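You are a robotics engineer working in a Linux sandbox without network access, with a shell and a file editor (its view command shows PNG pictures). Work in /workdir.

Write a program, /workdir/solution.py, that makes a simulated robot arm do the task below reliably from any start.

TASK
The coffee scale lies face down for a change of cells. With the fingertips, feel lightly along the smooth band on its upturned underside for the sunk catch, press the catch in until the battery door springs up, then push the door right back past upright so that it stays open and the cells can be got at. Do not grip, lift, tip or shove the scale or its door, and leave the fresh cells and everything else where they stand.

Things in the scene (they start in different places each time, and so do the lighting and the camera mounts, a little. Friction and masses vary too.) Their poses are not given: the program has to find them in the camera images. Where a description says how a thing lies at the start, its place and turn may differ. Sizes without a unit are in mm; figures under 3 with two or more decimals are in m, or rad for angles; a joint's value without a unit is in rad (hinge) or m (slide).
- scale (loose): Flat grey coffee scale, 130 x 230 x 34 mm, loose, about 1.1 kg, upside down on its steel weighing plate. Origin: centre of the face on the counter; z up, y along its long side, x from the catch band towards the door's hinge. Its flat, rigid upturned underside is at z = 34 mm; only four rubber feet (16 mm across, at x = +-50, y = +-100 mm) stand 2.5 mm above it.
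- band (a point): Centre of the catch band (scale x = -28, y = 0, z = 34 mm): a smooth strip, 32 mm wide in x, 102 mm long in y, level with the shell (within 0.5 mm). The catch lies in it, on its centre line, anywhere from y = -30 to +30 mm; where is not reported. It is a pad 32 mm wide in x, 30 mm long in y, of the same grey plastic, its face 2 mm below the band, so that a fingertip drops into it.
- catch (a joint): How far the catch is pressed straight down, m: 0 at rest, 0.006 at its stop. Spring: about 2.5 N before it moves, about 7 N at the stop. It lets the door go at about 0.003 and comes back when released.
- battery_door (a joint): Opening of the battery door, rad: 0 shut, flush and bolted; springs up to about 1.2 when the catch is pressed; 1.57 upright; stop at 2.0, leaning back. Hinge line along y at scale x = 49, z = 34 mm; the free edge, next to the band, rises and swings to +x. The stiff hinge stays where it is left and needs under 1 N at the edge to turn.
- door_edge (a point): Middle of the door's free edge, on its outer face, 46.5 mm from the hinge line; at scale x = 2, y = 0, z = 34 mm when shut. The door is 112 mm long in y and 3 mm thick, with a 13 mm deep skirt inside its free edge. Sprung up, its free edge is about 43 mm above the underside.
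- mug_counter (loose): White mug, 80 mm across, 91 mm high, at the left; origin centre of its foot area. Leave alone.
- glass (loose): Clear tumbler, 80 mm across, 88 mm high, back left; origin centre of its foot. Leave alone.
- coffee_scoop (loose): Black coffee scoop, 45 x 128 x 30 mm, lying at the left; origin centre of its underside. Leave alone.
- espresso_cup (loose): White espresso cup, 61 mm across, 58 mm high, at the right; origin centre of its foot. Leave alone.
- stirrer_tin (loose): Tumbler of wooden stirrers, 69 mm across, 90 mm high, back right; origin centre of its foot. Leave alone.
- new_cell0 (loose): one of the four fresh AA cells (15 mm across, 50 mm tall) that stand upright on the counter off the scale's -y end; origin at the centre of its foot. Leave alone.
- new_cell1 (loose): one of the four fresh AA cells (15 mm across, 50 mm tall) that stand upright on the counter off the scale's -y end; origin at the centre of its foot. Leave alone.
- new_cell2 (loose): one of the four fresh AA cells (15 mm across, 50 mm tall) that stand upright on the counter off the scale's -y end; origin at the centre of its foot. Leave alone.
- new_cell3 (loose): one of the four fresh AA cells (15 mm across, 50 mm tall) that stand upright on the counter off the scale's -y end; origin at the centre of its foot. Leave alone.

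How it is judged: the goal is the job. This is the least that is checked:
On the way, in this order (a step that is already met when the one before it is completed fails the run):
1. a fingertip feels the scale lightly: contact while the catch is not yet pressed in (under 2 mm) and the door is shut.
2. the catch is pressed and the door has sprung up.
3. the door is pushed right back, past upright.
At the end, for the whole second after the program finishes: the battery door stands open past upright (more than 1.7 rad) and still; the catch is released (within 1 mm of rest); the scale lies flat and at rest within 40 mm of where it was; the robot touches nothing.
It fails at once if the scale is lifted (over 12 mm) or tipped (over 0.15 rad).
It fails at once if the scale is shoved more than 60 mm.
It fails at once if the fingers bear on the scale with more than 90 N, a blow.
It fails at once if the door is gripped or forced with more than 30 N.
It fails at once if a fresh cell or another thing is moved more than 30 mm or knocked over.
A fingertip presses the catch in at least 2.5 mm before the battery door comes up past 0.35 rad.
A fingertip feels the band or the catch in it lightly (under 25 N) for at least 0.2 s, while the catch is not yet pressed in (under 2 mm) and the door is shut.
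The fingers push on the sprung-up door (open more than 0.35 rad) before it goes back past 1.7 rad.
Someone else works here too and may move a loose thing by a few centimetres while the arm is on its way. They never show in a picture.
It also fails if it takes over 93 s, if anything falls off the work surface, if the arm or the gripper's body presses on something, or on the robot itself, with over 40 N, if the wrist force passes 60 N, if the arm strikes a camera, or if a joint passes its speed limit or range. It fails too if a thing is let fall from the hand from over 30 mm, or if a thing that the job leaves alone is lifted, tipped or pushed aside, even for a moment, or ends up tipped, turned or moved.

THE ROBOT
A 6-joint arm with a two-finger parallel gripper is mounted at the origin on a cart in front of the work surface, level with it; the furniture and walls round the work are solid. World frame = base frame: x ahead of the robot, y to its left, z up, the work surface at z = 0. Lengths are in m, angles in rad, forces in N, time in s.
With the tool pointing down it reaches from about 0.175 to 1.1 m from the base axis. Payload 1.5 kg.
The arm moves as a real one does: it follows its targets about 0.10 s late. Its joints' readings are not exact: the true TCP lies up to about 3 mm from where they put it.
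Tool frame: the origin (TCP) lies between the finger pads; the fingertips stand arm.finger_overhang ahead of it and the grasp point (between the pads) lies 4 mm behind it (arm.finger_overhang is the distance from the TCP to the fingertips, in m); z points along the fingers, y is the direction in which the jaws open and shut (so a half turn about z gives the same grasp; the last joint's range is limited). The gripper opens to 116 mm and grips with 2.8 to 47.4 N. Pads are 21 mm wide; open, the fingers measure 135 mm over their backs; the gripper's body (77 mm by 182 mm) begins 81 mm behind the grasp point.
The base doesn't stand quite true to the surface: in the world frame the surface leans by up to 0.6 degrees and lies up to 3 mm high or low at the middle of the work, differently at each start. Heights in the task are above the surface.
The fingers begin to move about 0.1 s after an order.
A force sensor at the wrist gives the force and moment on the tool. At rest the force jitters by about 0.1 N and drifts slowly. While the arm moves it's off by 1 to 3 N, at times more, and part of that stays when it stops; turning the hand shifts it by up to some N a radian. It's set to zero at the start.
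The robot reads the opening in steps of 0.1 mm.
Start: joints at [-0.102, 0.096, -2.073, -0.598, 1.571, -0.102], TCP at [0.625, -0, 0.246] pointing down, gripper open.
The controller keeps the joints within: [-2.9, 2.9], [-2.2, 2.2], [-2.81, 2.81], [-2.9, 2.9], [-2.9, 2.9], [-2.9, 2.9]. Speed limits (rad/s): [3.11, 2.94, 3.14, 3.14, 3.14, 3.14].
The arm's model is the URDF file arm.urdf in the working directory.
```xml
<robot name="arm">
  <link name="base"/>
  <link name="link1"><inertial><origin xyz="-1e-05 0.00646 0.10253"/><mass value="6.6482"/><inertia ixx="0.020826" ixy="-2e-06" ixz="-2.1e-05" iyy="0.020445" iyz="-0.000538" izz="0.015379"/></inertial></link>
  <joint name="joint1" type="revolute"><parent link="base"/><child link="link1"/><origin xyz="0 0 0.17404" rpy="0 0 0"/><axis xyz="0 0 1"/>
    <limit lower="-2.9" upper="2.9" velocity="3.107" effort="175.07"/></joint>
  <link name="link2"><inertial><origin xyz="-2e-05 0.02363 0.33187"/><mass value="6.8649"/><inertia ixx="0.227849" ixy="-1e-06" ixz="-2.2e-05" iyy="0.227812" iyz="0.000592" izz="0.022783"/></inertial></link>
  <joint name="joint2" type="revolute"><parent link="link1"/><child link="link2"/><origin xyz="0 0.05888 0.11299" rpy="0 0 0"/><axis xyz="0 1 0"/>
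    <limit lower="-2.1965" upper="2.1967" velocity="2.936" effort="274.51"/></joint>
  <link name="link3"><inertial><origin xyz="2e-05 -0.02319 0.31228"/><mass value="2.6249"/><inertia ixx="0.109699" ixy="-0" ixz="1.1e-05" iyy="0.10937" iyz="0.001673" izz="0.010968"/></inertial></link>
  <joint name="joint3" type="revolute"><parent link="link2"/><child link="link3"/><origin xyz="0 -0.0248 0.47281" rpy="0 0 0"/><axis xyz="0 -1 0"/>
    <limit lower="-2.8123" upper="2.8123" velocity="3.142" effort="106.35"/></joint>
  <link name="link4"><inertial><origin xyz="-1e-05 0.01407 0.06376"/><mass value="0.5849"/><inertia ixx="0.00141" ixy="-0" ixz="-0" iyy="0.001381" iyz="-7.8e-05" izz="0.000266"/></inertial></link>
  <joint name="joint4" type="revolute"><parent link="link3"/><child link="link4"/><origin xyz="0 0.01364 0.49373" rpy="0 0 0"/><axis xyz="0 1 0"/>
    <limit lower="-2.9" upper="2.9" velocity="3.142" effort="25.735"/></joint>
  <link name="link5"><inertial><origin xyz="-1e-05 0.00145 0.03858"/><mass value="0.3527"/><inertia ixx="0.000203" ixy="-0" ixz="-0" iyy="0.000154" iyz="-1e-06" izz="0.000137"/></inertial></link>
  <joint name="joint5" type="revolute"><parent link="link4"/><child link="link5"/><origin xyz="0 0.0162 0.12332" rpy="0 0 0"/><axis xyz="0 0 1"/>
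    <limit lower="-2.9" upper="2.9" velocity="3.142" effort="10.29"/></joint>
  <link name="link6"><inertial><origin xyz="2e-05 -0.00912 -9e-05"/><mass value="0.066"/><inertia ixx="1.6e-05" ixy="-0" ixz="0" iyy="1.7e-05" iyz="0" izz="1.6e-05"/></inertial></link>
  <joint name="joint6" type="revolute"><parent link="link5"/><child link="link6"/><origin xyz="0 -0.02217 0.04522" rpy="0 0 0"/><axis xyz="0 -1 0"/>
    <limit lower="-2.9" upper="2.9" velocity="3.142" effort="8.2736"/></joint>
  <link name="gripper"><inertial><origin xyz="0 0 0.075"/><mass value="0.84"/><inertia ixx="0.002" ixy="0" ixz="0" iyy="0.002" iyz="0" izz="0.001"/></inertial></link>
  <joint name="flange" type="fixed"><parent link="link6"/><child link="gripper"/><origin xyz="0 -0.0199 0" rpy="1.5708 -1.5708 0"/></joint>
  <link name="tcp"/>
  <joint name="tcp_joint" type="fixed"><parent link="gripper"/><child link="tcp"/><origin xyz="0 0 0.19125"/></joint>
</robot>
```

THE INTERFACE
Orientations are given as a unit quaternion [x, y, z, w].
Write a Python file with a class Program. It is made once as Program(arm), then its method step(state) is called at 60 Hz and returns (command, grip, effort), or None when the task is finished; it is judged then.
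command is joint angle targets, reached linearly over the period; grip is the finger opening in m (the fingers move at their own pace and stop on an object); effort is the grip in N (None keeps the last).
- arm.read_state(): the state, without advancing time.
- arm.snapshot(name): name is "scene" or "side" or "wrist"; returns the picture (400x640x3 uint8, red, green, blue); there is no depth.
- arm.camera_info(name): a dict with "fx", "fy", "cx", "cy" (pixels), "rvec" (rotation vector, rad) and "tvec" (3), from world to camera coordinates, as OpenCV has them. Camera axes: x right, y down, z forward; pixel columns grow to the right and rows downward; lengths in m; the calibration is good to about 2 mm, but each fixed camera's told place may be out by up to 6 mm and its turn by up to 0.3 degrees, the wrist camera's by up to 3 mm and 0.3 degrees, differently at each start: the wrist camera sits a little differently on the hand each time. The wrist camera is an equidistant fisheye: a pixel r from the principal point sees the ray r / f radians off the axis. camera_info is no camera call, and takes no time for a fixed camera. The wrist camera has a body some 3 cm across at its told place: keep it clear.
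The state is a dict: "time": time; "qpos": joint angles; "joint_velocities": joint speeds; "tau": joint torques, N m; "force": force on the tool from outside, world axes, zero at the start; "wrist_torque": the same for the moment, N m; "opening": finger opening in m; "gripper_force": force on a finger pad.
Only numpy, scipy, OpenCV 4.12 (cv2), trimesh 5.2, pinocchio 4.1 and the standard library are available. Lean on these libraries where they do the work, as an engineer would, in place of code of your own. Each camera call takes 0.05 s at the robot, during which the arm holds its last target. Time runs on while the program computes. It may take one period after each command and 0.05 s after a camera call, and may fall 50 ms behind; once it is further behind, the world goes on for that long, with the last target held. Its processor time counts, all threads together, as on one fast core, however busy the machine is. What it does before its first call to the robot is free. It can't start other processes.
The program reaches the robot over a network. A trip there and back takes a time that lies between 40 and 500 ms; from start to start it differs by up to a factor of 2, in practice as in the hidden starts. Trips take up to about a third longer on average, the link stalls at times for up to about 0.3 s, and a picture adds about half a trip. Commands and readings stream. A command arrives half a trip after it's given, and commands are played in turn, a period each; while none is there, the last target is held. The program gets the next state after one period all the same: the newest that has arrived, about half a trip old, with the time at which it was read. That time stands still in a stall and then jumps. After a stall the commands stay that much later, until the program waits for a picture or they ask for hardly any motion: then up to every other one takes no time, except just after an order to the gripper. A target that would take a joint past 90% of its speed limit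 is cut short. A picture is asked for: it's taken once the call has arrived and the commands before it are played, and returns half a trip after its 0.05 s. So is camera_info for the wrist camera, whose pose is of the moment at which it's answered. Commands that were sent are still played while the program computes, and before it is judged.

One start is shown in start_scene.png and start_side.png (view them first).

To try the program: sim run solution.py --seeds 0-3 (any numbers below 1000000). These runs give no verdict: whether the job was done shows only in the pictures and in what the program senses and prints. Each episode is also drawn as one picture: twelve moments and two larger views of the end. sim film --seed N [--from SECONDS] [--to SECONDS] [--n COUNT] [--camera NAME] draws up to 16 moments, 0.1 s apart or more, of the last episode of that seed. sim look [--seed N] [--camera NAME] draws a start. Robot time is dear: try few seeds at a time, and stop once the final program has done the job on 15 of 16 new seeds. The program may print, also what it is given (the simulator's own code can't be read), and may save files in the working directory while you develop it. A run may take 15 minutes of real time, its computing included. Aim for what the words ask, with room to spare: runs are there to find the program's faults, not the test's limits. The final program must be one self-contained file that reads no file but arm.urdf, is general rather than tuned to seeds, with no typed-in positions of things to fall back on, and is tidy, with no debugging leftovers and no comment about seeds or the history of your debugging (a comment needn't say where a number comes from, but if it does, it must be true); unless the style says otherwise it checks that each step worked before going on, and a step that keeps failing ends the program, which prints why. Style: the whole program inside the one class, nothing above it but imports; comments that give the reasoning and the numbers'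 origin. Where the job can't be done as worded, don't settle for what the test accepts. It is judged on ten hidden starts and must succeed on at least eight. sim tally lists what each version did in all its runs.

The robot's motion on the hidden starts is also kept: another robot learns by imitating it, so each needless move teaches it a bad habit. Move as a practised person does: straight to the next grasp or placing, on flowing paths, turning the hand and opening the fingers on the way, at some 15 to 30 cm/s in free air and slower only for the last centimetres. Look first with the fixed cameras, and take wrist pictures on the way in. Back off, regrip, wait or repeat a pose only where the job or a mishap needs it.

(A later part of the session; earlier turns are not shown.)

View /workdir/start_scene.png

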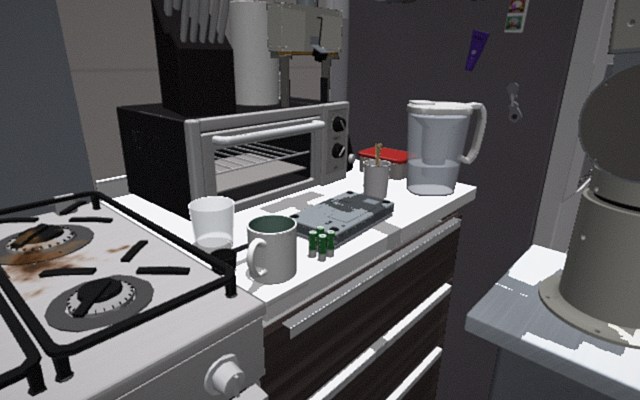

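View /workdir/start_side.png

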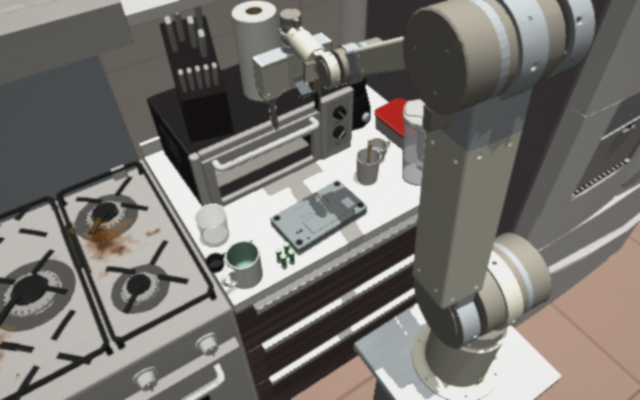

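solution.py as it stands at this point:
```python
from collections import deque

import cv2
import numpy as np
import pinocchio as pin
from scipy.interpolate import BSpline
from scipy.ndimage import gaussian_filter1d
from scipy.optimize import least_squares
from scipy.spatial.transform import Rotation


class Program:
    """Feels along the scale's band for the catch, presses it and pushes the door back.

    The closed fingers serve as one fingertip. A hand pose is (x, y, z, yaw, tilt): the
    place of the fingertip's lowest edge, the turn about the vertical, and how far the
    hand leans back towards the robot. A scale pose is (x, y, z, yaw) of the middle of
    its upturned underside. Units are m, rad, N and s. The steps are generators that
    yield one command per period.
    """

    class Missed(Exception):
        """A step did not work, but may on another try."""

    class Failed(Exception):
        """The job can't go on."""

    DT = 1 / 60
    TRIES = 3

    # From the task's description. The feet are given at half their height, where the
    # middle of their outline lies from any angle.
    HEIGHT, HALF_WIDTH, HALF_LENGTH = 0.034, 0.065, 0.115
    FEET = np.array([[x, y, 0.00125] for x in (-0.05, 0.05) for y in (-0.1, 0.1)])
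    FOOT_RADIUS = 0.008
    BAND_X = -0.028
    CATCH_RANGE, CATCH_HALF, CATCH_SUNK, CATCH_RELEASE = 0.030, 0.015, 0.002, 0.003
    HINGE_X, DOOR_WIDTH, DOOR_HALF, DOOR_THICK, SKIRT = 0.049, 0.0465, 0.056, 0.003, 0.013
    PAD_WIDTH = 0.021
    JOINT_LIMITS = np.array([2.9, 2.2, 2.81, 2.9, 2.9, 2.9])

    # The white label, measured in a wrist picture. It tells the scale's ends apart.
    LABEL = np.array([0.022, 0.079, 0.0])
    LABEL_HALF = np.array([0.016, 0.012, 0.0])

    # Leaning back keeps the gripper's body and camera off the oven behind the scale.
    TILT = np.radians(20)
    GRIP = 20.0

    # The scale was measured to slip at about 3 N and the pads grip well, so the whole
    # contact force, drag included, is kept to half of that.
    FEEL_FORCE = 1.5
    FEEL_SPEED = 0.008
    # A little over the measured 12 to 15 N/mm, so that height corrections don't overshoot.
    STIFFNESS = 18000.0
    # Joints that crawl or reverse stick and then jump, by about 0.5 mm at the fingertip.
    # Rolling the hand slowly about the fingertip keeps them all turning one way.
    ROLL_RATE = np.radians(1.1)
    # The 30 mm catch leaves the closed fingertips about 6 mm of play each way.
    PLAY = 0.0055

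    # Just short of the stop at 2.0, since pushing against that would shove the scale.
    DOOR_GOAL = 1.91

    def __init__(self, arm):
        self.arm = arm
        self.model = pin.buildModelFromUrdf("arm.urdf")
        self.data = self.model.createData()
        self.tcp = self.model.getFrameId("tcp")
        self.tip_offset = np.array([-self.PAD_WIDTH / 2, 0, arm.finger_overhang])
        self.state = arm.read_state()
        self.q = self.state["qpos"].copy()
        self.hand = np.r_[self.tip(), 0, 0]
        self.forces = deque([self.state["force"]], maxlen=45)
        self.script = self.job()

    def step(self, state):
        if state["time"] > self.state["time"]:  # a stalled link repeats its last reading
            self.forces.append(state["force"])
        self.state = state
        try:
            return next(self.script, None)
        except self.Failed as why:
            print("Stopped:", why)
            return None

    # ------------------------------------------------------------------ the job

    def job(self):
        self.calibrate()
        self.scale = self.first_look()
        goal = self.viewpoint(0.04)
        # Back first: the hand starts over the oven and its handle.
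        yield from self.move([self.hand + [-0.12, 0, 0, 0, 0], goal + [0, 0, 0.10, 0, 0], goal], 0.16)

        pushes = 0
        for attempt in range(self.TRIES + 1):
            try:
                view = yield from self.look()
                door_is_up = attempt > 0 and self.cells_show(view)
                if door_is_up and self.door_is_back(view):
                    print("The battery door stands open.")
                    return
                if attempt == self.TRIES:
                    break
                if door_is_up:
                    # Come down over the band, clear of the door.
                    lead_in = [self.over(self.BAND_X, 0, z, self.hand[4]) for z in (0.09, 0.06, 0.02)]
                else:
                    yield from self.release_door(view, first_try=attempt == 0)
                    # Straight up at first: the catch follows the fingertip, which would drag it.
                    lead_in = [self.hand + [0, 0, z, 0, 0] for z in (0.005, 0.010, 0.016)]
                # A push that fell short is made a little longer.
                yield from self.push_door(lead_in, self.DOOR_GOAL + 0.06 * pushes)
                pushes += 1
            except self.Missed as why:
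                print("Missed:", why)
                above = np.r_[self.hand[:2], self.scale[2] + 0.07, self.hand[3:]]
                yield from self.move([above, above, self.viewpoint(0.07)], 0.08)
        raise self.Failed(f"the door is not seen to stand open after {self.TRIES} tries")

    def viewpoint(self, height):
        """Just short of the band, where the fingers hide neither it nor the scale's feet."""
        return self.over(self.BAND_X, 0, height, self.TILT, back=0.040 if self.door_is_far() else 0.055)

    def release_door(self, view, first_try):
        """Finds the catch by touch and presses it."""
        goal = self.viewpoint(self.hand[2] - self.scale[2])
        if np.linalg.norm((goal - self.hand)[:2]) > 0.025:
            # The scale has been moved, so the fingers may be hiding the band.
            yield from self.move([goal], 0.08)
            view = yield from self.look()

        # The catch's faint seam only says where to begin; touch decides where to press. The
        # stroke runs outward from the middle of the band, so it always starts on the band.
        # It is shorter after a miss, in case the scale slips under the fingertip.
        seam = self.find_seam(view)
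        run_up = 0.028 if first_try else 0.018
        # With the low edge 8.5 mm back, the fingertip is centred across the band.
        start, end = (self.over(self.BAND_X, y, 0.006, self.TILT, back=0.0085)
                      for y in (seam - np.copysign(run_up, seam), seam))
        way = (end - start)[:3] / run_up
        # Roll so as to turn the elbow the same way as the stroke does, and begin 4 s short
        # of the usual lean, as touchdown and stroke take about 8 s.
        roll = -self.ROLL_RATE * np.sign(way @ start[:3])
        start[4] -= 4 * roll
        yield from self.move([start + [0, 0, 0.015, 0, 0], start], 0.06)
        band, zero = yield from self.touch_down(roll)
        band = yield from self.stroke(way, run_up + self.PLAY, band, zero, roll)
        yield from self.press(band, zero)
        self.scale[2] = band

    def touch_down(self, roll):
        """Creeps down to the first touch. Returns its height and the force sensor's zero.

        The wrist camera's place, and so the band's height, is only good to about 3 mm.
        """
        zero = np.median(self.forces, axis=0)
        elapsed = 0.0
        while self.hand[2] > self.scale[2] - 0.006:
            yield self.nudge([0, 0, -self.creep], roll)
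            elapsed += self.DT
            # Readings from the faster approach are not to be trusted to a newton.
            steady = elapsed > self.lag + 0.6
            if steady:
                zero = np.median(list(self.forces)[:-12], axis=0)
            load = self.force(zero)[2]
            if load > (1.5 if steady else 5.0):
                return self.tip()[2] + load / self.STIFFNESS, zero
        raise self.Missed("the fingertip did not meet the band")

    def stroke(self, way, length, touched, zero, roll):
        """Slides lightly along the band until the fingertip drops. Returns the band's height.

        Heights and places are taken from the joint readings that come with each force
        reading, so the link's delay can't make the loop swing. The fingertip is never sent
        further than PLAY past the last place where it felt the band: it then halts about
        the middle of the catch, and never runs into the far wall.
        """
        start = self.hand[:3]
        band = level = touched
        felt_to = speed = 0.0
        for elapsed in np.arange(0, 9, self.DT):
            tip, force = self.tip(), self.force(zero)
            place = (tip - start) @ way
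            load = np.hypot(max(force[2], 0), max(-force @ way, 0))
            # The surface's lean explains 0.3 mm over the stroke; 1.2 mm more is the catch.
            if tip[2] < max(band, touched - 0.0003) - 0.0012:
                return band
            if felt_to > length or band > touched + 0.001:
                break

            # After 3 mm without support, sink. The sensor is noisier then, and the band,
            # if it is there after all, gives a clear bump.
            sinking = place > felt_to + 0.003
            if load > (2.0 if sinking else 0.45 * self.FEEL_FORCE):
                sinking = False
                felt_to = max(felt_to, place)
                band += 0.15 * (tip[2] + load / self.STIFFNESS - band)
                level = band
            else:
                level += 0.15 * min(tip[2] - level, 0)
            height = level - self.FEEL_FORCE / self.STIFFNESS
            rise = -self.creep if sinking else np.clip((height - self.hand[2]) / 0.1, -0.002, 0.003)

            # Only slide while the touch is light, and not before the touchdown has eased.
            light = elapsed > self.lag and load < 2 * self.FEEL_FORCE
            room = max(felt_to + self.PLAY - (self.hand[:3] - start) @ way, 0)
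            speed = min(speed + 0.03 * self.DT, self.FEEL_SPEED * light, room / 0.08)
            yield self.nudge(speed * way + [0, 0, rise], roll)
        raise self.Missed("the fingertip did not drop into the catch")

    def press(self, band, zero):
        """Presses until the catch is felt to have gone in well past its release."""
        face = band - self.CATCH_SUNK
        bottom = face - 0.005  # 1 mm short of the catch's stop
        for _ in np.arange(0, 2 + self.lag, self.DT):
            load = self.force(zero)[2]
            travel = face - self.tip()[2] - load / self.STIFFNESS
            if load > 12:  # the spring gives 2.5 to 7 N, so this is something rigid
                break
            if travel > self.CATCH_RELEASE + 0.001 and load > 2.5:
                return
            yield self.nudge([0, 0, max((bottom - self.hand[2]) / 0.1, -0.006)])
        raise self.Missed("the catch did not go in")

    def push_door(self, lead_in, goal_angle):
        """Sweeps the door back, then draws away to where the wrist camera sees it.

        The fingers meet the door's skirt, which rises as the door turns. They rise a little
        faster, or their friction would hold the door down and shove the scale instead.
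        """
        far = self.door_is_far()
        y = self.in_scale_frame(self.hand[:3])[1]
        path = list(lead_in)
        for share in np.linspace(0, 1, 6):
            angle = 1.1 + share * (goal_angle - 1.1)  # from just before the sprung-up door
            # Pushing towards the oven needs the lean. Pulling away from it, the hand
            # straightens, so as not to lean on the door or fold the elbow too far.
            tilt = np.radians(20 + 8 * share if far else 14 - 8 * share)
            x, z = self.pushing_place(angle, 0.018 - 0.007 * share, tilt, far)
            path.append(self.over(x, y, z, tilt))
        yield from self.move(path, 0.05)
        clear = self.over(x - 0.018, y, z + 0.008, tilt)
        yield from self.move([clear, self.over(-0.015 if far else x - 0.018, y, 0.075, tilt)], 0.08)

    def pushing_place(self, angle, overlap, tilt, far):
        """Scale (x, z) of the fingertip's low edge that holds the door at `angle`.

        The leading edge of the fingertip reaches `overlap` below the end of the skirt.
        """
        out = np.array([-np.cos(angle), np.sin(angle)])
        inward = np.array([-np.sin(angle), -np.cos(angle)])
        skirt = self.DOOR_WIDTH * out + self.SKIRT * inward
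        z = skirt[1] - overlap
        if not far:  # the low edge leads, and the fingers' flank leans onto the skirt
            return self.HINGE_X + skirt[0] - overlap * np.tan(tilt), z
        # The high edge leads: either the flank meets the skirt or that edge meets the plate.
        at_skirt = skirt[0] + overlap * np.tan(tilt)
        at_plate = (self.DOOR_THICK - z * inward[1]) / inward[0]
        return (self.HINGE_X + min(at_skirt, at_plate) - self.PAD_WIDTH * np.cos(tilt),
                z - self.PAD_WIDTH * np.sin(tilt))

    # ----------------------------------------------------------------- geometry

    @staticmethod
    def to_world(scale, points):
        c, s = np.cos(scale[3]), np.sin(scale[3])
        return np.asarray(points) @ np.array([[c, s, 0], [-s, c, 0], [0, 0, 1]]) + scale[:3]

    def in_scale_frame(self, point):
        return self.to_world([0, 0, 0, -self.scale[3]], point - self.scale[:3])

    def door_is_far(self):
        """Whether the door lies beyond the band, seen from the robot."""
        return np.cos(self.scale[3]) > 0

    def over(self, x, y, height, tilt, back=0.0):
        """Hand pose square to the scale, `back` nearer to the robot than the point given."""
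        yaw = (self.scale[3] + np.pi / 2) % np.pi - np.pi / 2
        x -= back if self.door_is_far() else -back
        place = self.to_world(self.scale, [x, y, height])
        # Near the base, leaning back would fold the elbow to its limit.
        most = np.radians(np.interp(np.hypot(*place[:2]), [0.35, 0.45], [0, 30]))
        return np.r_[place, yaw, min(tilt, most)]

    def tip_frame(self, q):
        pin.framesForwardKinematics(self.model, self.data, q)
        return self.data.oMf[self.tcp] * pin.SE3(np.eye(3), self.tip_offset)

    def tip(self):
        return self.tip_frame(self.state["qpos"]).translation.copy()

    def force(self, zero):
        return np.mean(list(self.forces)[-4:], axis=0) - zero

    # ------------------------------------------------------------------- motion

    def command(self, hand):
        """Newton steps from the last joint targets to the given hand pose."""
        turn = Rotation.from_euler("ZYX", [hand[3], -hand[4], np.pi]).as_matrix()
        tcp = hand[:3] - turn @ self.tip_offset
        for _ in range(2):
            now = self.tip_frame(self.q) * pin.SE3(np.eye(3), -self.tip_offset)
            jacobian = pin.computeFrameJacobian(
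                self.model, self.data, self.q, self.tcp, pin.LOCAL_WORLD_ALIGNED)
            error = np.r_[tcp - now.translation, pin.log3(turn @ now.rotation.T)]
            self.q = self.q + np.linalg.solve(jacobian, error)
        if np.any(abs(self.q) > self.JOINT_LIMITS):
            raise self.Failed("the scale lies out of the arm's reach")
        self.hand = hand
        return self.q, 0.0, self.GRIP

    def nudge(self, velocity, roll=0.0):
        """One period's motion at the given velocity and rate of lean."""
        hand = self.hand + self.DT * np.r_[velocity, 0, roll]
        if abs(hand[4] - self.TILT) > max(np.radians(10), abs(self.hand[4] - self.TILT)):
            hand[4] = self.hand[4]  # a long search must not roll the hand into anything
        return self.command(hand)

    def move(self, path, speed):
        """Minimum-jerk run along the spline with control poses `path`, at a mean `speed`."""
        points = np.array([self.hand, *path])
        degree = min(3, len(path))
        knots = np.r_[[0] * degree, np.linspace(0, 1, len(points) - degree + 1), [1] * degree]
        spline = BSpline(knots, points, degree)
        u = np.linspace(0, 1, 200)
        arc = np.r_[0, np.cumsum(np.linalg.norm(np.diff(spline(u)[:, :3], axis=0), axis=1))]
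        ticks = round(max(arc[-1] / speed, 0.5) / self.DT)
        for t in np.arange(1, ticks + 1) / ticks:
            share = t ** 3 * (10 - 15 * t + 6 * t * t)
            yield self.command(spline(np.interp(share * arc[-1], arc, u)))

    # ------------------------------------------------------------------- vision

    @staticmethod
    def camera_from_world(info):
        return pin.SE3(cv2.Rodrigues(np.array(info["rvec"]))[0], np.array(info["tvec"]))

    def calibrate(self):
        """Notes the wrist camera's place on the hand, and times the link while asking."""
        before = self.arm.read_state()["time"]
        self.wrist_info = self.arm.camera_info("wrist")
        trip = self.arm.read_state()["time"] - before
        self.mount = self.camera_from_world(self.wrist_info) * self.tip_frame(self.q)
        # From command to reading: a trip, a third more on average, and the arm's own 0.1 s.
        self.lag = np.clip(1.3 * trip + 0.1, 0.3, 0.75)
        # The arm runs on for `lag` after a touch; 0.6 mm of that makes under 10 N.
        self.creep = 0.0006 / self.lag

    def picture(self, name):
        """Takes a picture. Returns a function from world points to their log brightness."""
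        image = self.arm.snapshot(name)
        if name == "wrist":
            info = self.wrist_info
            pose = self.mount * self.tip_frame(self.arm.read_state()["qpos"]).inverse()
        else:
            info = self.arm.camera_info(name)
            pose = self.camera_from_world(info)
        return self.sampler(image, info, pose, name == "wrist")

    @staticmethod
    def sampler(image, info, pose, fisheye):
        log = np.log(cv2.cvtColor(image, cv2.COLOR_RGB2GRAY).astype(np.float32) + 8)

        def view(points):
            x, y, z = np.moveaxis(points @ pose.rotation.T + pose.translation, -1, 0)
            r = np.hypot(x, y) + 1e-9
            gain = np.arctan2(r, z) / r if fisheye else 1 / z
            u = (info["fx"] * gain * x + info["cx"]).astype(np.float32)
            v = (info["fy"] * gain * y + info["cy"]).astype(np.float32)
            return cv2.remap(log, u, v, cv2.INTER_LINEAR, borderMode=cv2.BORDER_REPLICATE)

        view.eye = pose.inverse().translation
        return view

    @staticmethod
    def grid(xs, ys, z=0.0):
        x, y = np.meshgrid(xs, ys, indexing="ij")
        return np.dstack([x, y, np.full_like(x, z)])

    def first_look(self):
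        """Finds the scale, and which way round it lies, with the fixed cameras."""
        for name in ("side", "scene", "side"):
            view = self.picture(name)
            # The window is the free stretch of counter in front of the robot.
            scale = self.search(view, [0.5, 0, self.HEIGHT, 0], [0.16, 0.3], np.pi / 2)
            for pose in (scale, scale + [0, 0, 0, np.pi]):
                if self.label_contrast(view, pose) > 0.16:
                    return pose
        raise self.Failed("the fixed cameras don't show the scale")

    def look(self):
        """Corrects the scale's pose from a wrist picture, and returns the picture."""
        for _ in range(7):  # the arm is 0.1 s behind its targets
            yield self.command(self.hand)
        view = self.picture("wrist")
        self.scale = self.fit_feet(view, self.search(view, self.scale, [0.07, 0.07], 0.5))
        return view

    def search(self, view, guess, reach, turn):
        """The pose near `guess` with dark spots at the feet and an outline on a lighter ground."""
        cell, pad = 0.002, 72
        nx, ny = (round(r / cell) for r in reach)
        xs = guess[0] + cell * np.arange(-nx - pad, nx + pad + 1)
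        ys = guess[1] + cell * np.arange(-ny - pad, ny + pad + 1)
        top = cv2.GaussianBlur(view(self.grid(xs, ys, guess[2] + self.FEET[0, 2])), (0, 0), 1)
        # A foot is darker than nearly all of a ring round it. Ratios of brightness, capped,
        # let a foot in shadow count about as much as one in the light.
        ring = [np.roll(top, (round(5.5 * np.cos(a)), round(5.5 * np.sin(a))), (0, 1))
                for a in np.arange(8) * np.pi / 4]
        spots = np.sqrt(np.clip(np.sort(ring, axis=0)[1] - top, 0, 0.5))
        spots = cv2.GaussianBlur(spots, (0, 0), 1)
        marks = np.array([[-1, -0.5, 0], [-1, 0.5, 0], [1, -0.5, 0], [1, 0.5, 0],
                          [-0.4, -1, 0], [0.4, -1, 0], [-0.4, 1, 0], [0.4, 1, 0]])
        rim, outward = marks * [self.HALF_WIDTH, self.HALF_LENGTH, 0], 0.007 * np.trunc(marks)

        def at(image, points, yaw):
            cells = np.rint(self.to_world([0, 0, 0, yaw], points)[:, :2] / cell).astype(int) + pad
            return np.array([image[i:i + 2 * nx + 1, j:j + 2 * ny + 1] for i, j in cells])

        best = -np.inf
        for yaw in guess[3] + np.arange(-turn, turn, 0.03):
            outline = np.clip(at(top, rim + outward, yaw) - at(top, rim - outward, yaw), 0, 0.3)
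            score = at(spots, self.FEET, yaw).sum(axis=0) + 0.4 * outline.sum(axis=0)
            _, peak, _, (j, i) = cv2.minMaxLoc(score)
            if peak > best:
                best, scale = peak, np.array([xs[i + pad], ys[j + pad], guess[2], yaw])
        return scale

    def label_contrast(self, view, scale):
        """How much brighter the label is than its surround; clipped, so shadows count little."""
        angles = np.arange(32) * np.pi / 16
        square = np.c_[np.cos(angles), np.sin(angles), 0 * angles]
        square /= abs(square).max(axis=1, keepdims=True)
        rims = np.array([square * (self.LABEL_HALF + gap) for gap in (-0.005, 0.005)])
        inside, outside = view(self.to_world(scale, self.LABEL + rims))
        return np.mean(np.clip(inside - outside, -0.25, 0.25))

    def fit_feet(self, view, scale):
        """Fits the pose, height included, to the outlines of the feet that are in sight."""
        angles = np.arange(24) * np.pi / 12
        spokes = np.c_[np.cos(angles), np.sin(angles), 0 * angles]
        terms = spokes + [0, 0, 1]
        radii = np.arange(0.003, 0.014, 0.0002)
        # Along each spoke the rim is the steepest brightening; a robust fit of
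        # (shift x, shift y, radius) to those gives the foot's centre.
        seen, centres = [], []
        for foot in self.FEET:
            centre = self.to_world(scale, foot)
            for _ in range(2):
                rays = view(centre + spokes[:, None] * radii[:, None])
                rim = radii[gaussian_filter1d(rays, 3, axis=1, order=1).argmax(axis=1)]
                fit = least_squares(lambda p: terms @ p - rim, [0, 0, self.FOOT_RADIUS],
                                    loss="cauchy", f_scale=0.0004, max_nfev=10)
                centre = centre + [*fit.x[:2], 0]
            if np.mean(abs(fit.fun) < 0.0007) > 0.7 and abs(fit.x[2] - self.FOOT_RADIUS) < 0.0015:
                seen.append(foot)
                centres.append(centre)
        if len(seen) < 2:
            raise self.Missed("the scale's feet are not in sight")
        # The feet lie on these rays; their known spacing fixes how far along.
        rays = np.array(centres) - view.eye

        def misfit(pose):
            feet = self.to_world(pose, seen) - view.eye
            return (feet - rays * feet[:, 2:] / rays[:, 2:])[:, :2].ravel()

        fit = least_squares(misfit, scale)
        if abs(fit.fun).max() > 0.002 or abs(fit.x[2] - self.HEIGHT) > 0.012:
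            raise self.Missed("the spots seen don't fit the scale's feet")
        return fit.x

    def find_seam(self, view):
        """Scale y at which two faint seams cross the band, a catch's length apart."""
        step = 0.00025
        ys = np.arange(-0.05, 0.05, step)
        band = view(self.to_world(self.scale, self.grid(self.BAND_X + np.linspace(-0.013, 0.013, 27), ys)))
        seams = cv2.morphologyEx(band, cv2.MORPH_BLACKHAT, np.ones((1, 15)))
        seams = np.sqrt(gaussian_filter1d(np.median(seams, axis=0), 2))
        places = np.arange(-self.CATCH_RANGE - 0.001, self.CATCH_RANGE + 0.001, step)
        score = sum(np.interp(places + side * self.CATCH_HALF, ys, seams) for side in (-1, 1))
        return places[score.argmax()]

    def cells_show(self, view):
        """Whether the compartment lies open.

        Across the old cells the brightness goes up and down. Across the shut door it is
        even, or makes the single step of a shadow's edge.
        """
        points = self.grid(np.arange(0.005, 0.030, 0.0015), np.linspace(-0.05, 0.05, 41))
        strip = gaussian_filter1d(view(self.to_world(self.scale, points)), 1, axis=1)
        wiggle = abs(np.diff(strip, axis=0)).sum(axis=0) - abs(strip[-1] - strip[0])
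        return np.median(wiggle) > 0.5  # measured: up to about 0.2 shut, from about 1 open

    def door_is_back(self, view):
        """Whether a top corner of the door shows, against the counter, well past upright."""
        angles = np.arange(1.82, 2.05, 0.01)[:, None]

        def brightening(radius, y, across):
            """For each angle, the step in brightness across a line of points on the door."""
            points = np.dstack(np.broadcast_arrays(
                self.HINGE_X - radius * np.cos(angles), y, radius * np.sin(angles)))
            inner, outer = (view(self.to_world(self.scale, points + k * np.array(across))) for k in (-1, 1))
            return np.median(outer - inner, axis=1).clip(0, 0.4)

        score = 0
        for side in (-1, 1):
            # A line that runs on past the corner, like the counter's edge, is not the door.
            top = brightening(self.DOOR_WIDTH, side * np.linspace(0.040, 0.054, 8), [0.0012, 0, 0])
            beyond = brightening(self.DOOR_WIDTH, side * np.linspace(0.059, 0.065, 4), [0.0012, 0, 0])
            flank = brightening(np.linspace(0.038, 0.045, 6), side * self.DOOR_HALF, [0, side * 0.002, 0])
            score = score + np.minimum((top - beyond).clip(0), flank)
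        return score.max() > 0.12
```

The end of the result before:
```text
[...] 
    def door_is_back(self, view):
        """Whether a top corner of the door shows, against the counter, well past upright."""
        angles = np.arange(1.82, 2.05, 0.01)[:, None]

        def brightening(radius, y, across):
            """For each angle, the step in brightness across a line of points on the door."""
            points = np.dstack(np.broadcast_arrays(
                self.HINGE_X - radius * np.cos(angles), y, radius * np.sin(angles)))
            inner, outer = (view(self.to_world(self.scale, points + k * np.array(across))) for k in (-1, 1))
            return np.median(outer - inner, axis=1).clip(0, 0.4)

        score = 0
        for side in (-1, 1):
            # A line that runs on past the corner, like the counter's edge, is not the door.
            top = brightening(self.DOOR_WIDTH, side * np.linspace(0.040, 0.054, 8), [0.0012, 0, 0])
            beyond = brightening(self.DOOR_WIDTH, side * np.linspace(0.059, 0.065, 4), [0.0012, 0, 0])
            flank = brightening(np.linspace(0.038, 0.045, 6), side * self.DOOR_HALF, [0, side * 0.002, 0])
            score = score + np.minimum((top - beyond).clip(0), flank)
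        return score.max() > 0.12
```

```bash
cd /workdir; python3 - <<'E'
s=open('solution.py').read()
s=s.replace('''        # With the low edge 8.5 mm back, the fingertip is centred across the band.
        start, end = (self.over(self.BAND_X, y, 0.006, self.TILT, back=0.0085)
''','''        # A band on the oven's side of the scale takes a little more lean.
        tilt = self.TILT + np.radians(0 if self.door_is_far() else 5)
        # With the low edge 8.5 mm back, the fingertip is centred across the band.
        start, end = (self.over(self.BAND_X, y, 0.006, tilt, back=0.0085)
''')
s=s.replace("        # of the usual lean, as","        # of that lean, as")
s=s.replace("max(np.radians(10), abs","max(np.radians(13), abs")
s=s.replace("# Straight up at first: the catch follows the fingertip, which would drag it.","# Straight up at first, or the fingertip would drag the scale by its catch.")
s=s.replace("        band = level = touched\n","        # `band` is the height last felt; `level` follows it, but sags while there is no touch.\n        band = level = touched\n")
s=s.replace("    TILT = np.radians(20)\n    GRIP = 20.0\n","    TILT = np.radians(20)\n    GRIP = 20.0  # only holds the fingers shut\n")
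open('solution.py','w').write(s)
E
sim run solution.py --seeds 200-215 | tee dev/final.txt | grep -v -e printed
```

```text
seed 200: ran (16.39 s, 0.08 s of it while the program computed)
  peaks (forces smoothed over 0.04 s; joint_speed as a share of its limit): {'wrist_N': 6.8, 'joint_speed': 0.5}
    The battery door stands open.
seed 201: ran (16.96 s, 0.07 s of it while the program computed)
  peaks (forces smoothed over 0.04 s; joint_speed as a share of its limit): {'wrist_N': 8.96, 'joint_speed': 0.52}
    The battery door stands open.
seed 202: ran (16.16 s, 0.08 s of it while the program computed)
  peaks (forces smoothed over 0.04 s; joint_speed as a share of its limit): {'wrist_N': 6.64, 'joint_speed': 0.52}
    The battery door stands open.
seed 203: ran (15.86 s, 0.07 s of it while the program computed)
  peaks (forces smoothed over 0.04 s; joint_speed as a share of its limit): {'wrist_N': 8.88, 'joint_speed': 0.6}
    The battery door stands open.
seed 204: ran (16.43 s, 0.05 s of it while the program computed)
  peaks (forces smoothed over 0.04 s; joint_speed as a share of its limit): {'wrist_N': 7.32, 'joint_speed': 0.5}
    The battery door stands open.
seed 205: ran (17.49 s, 0.07 s of it while the program computed)
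  peaks (forces smoothed over 0.04 s; joint_speed as a share of its limit): {'wrist_N': 7.18, 'joint_speed': 0.55}
    The battery door stands open.
seed 206: ran (16.87 s, 0.07 s of it while the program computed)
  peaks (forces smoothed over 0.04 s; joint_speed as a share of its limit): {'wrist_N': 7.07, 'joint_speed': 0.63}
    The battery door stands open.
seed 207: ran (17.49 s, 0.07 s of it while the program computed)
  peaks (forces smoothed over 0.04 s; joint_speed as a share of its limit): {'wrist_N': 8.19, 'joint_speed': 0.57}
    The battery door stands open.
seed 208: ran (17.12 s, 0.06 s of it while the program computed)
  peaks (forces smoothed over 0.04 s; joint_speed as a share of its limit): {'wrist_N': 6.93, 'joint_speed': 0.65}
    The battery door stands open.
seed 209: ran (18.29 s, 0.06 s of it while the program computed)
  peaks (forces smoothed over 0.04 s; joint_speed as a share of its limit): {'wrist_N': 8.81, 'joint_speed': 0.59}
    The battery door stands open.
seed 210: ran (16.67 s, 0.07 s of it while the program computed)
  peaks (forces smoothed over 0.04 s; joint_speed as a share of its limit): {'wrist_N': 5.52, 'joint_speed': 0.63}
    The battery door stands open.
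seed 211: ran (16.83 s, 0.06 s of it while the program computed)
  peaks (forces smoothed over 0.04 s; joint_speed as a share of its limit): {'wrist_N': 6.8, 'joint_speed': 0.54}
    The battery door stands open.
seed 212: ran (15.7 s, 0.05 s of it while the program computed)
  peaks (forces smoothed over 0.04 s; joint_speed as a share of its limit): {'wrist_N': 9.23, 'joint_speed': 0.52}
    The battery door stands open.
seed 213: ran (17.01 s, 0.06 s of it while the program computed)
  peaks (forces smoothed over 0.04 s; joint_speed as a share of its limit): {'wrist_N': 6.45, 'joint_speed': 0.57}
    The battery door stands open.
seed 214: ran (17.72 s, 0.07 s of it while the program computed)
  peaks (forces smoothed over 0.04 s; joint_speed as a share of its limit): {'wrist_N': 7.9, 'joint_speed': 0.63}
    The battery door stands open.
seed 215: ran (16.17 s, 0.07 s of it while the program computed)
  peaks (forces smoothed over 0.04 s; joint_speed as a share of its limit): {'wrist_N': 6.7, 'joint_speed': 0.62}
    The battery door stands open.
seed 200 drawn, picture: /workdir/pics/film_40_200.png
seed 201 drawn, picture: /workdir/pics/film_40_201.png
seed 202 drawn, picture: /workdir/pics/film_40_202.png
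seed 203 drawn, picture: /workdir/pics/film_40_203.png
seed 204 drawn, picture: /workdir/pics/film_40_204.png
seed 205 drawn, picture: /workdir/pics/film_40_205.png
seed 206 drawn, picture: /workdir/pics/film_40_206.png
seed 207 drawn, picture: /workdir/pics/film_40_207.png
seed 208 drawn, picture: /workdir/pics/film_40_208.png
seed 209 drawn, picture: /workdir/pics/film_40_209.png
seed 210 drawn, picture: /workdir/pics/film_40_210.png
seed 211 drawn, picture: /workdir/pics/film_40_211.png
seed 212 drawn, picture: /workdir/pics/film_40_212.png
seed 213 drawn, picture: /workdir/pics/film_40_213.png
seed 214 drawn, picture: /workdir/pics/film_40_214.png
seed 215 drawn, picture: /workdir/pics/film_40_215.png
16 run
```

```bash
cd /workdir; python3 -c "
import cv2,numpy as np
I=[]
for s in range(200,216):
    m=cv2.imread(f'pics/film_40_{s}.png')[675:]
    I.append(np.hstack([m[110:340,130:490],cv2.resize(m[130:345,760:1040],(300,230))]))
I+=[I[0]*0]*2
cv2.imwrite('m.png',np.vstack([np.hstack(I[3*k:3*k+3]) for k in range(6)]))"; sim tally | tail -30
```

View /workdir/m.png

View /workdir/pics/film_40_209.png

```text
version 1, dev/probe0.py: 1 runs, on seeds 0; peak wrist force 0 N, highest fall 0 mm, largest shift of a thing to be left alone 0 mm
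version 2, dev/exp1.py: 2 runs, on seeds 0,5; peak wrist force 9 N, highest fall 0 mm, largest shift of a thing to be left alone 70 mm
version 3, dev/exp2.py: 1 runs, on seeds 5; peak wrist force 1 N, highest fall 0 mm, largest shift of a thing to be left alone 0 mm
version 4, dev/logged.py: 2 runs, on seeds 0,5; peak wrist force 42 N, highest fall 0 mm, largest shift of a thing to be left alone 33 mm
version 5, dev/logged.py: 4 runs, on seeds 0-3; peak wrist force 8 N, highest fall 0 mm, largest shift of a thing to be left alone 1 mm
version 6, dev/logged.py: 4 runs, on seeds 10,12,14,16; peak wrist force 8 N, highest fall 0 mm, largest shift of a thing to be left alone 1 mm
version 7, dev/faulty.py: 2 runs, on seeds 3,5; peak wrist force 8 N, highest fall 0 mm, largest shift of a thing to be left alone 1 mm
version 8, dev/logged.py: 8 runs, on seeds 100-107; peak wrist force 9 N, highest fall 0 mm, largest shift of a thing to be left alone 3 mm
version 9, solution.py as it stands: 16 runs, on seeds 200-215; peak wrist force 9 N, highest fall 0 mm, largest shift of a thing to be left alone 2 mm
```

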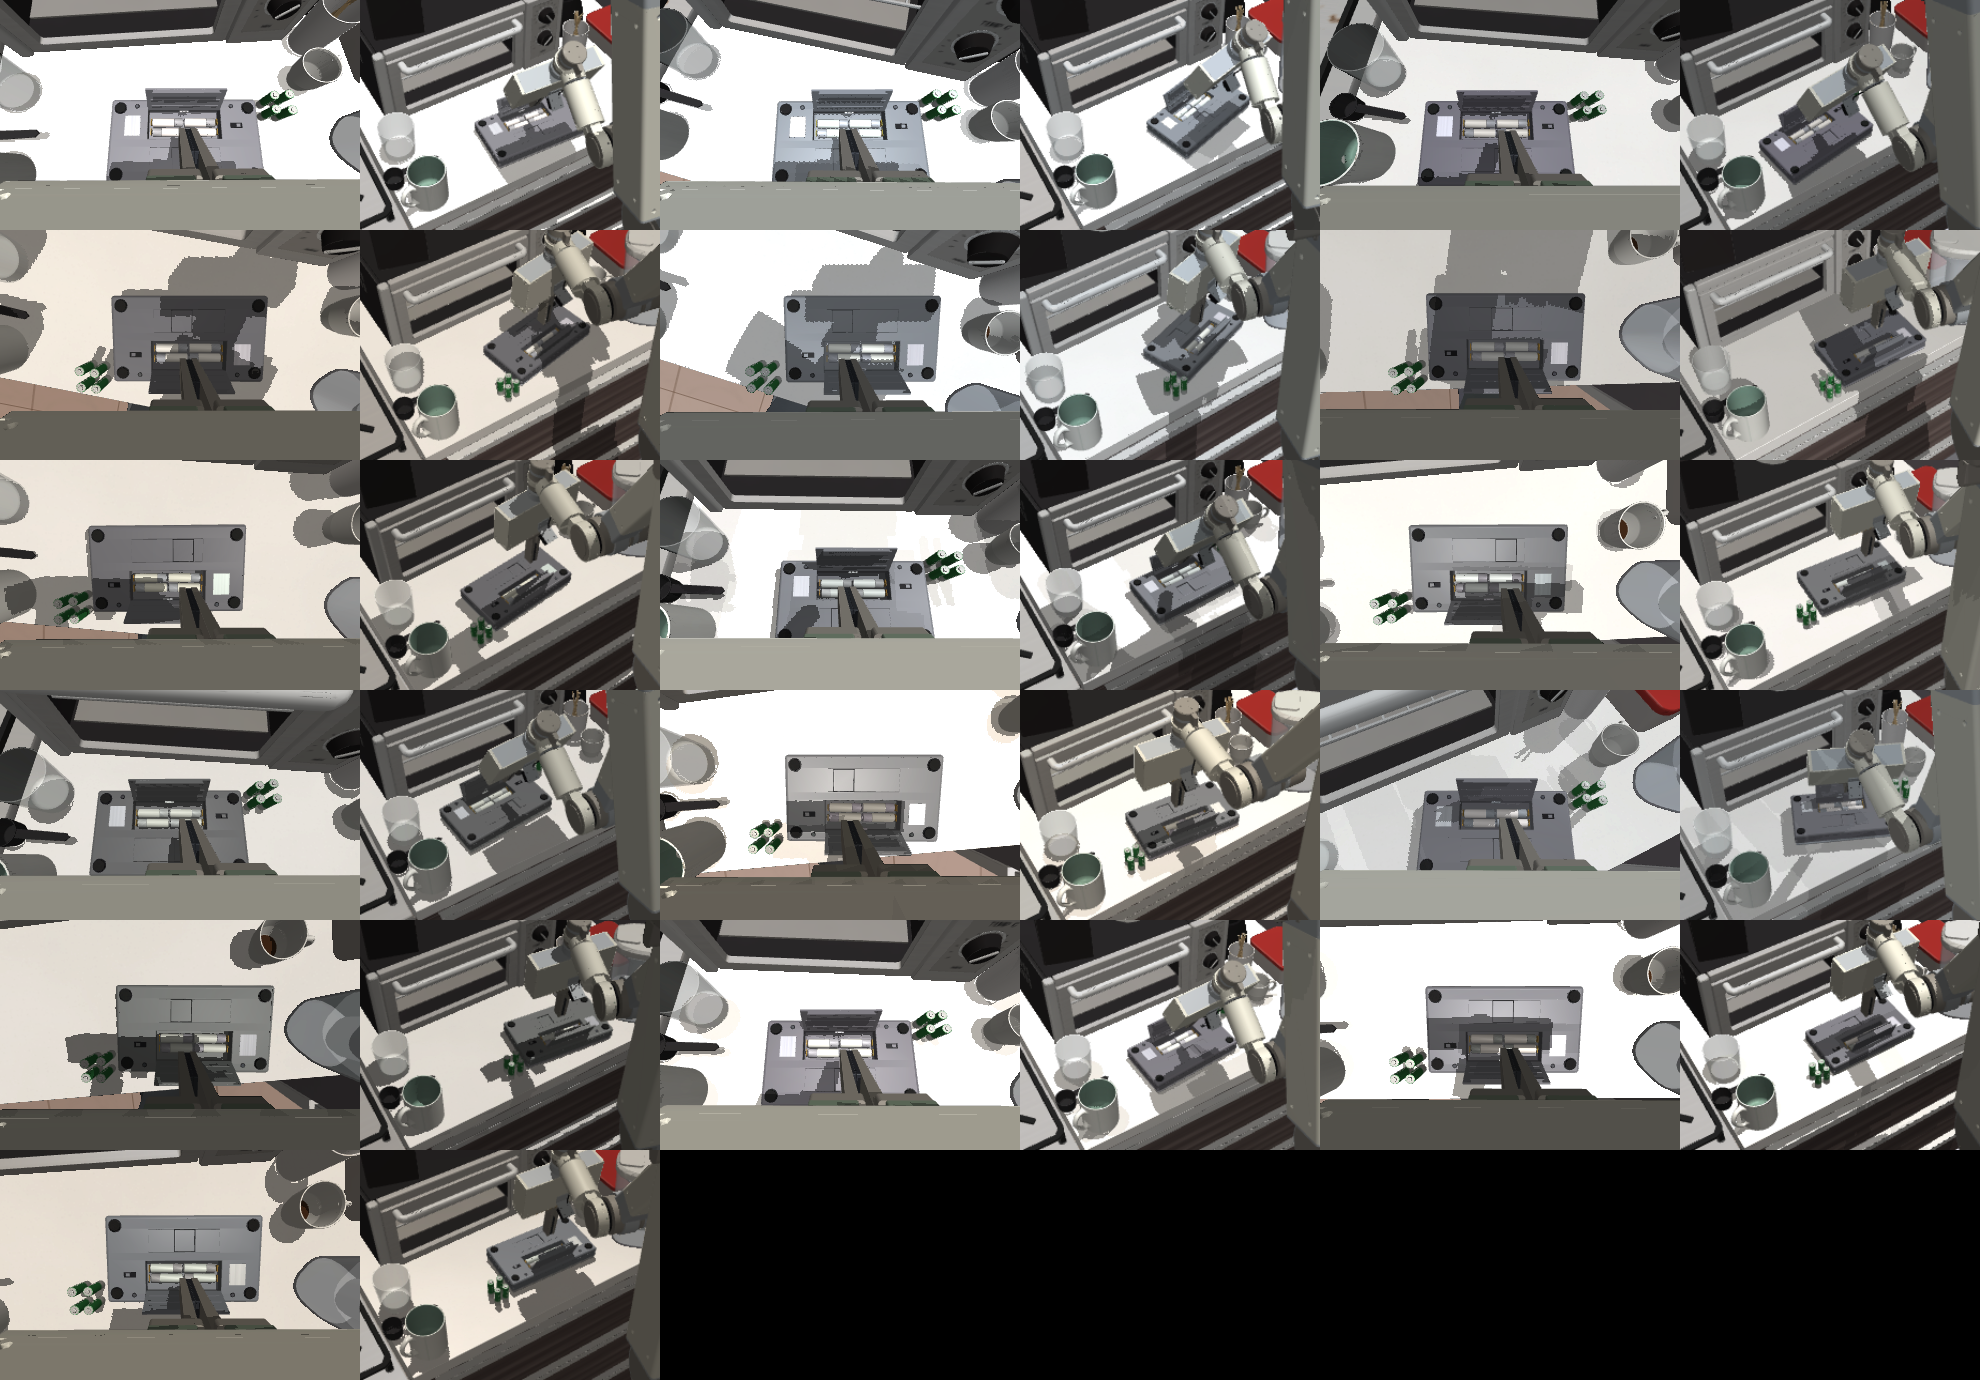

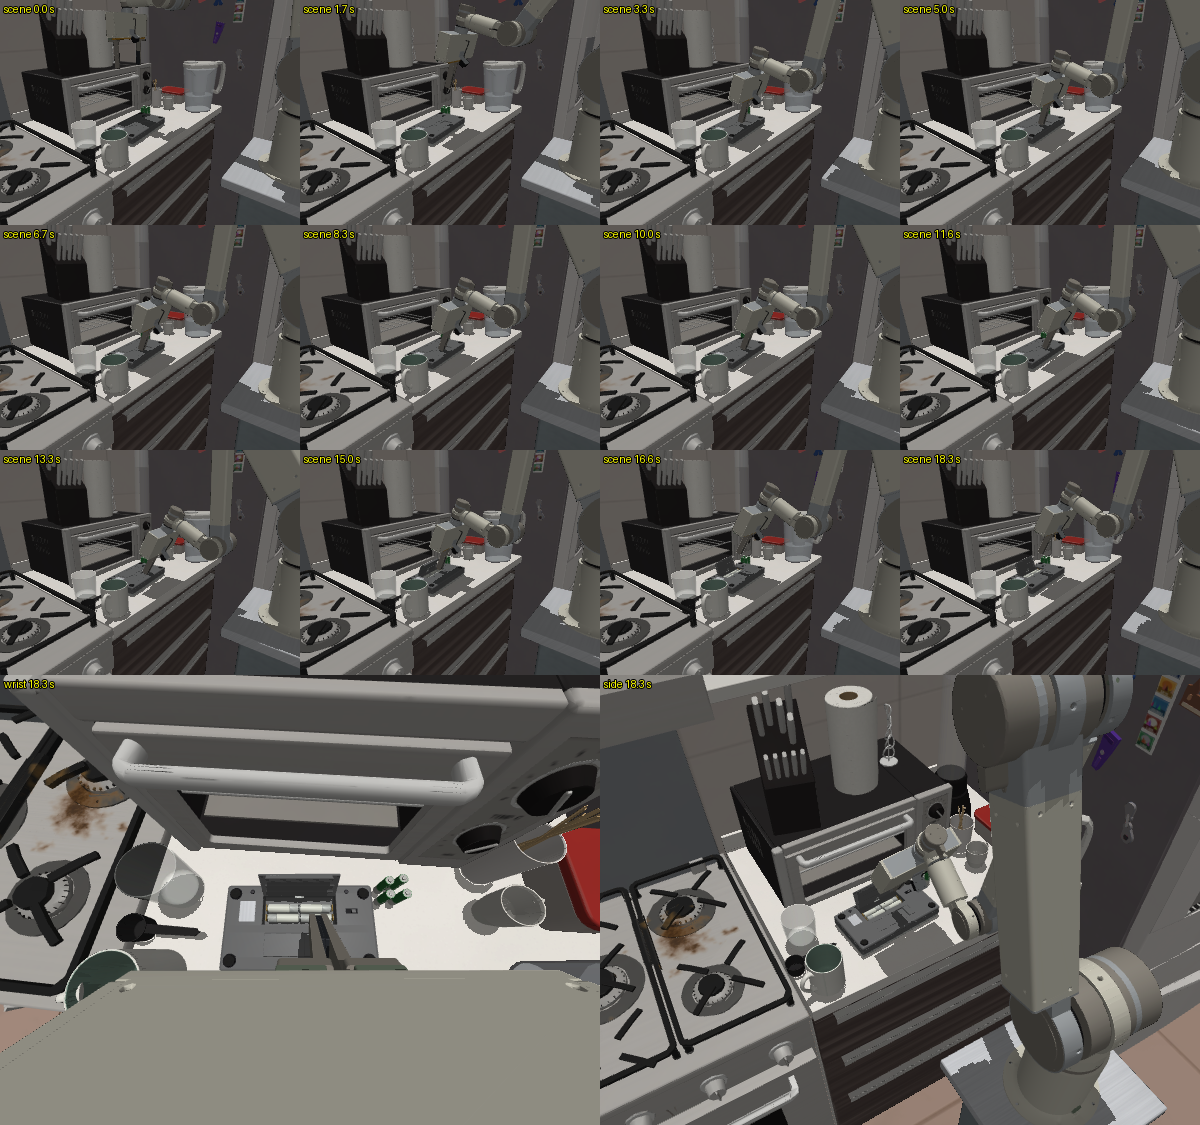

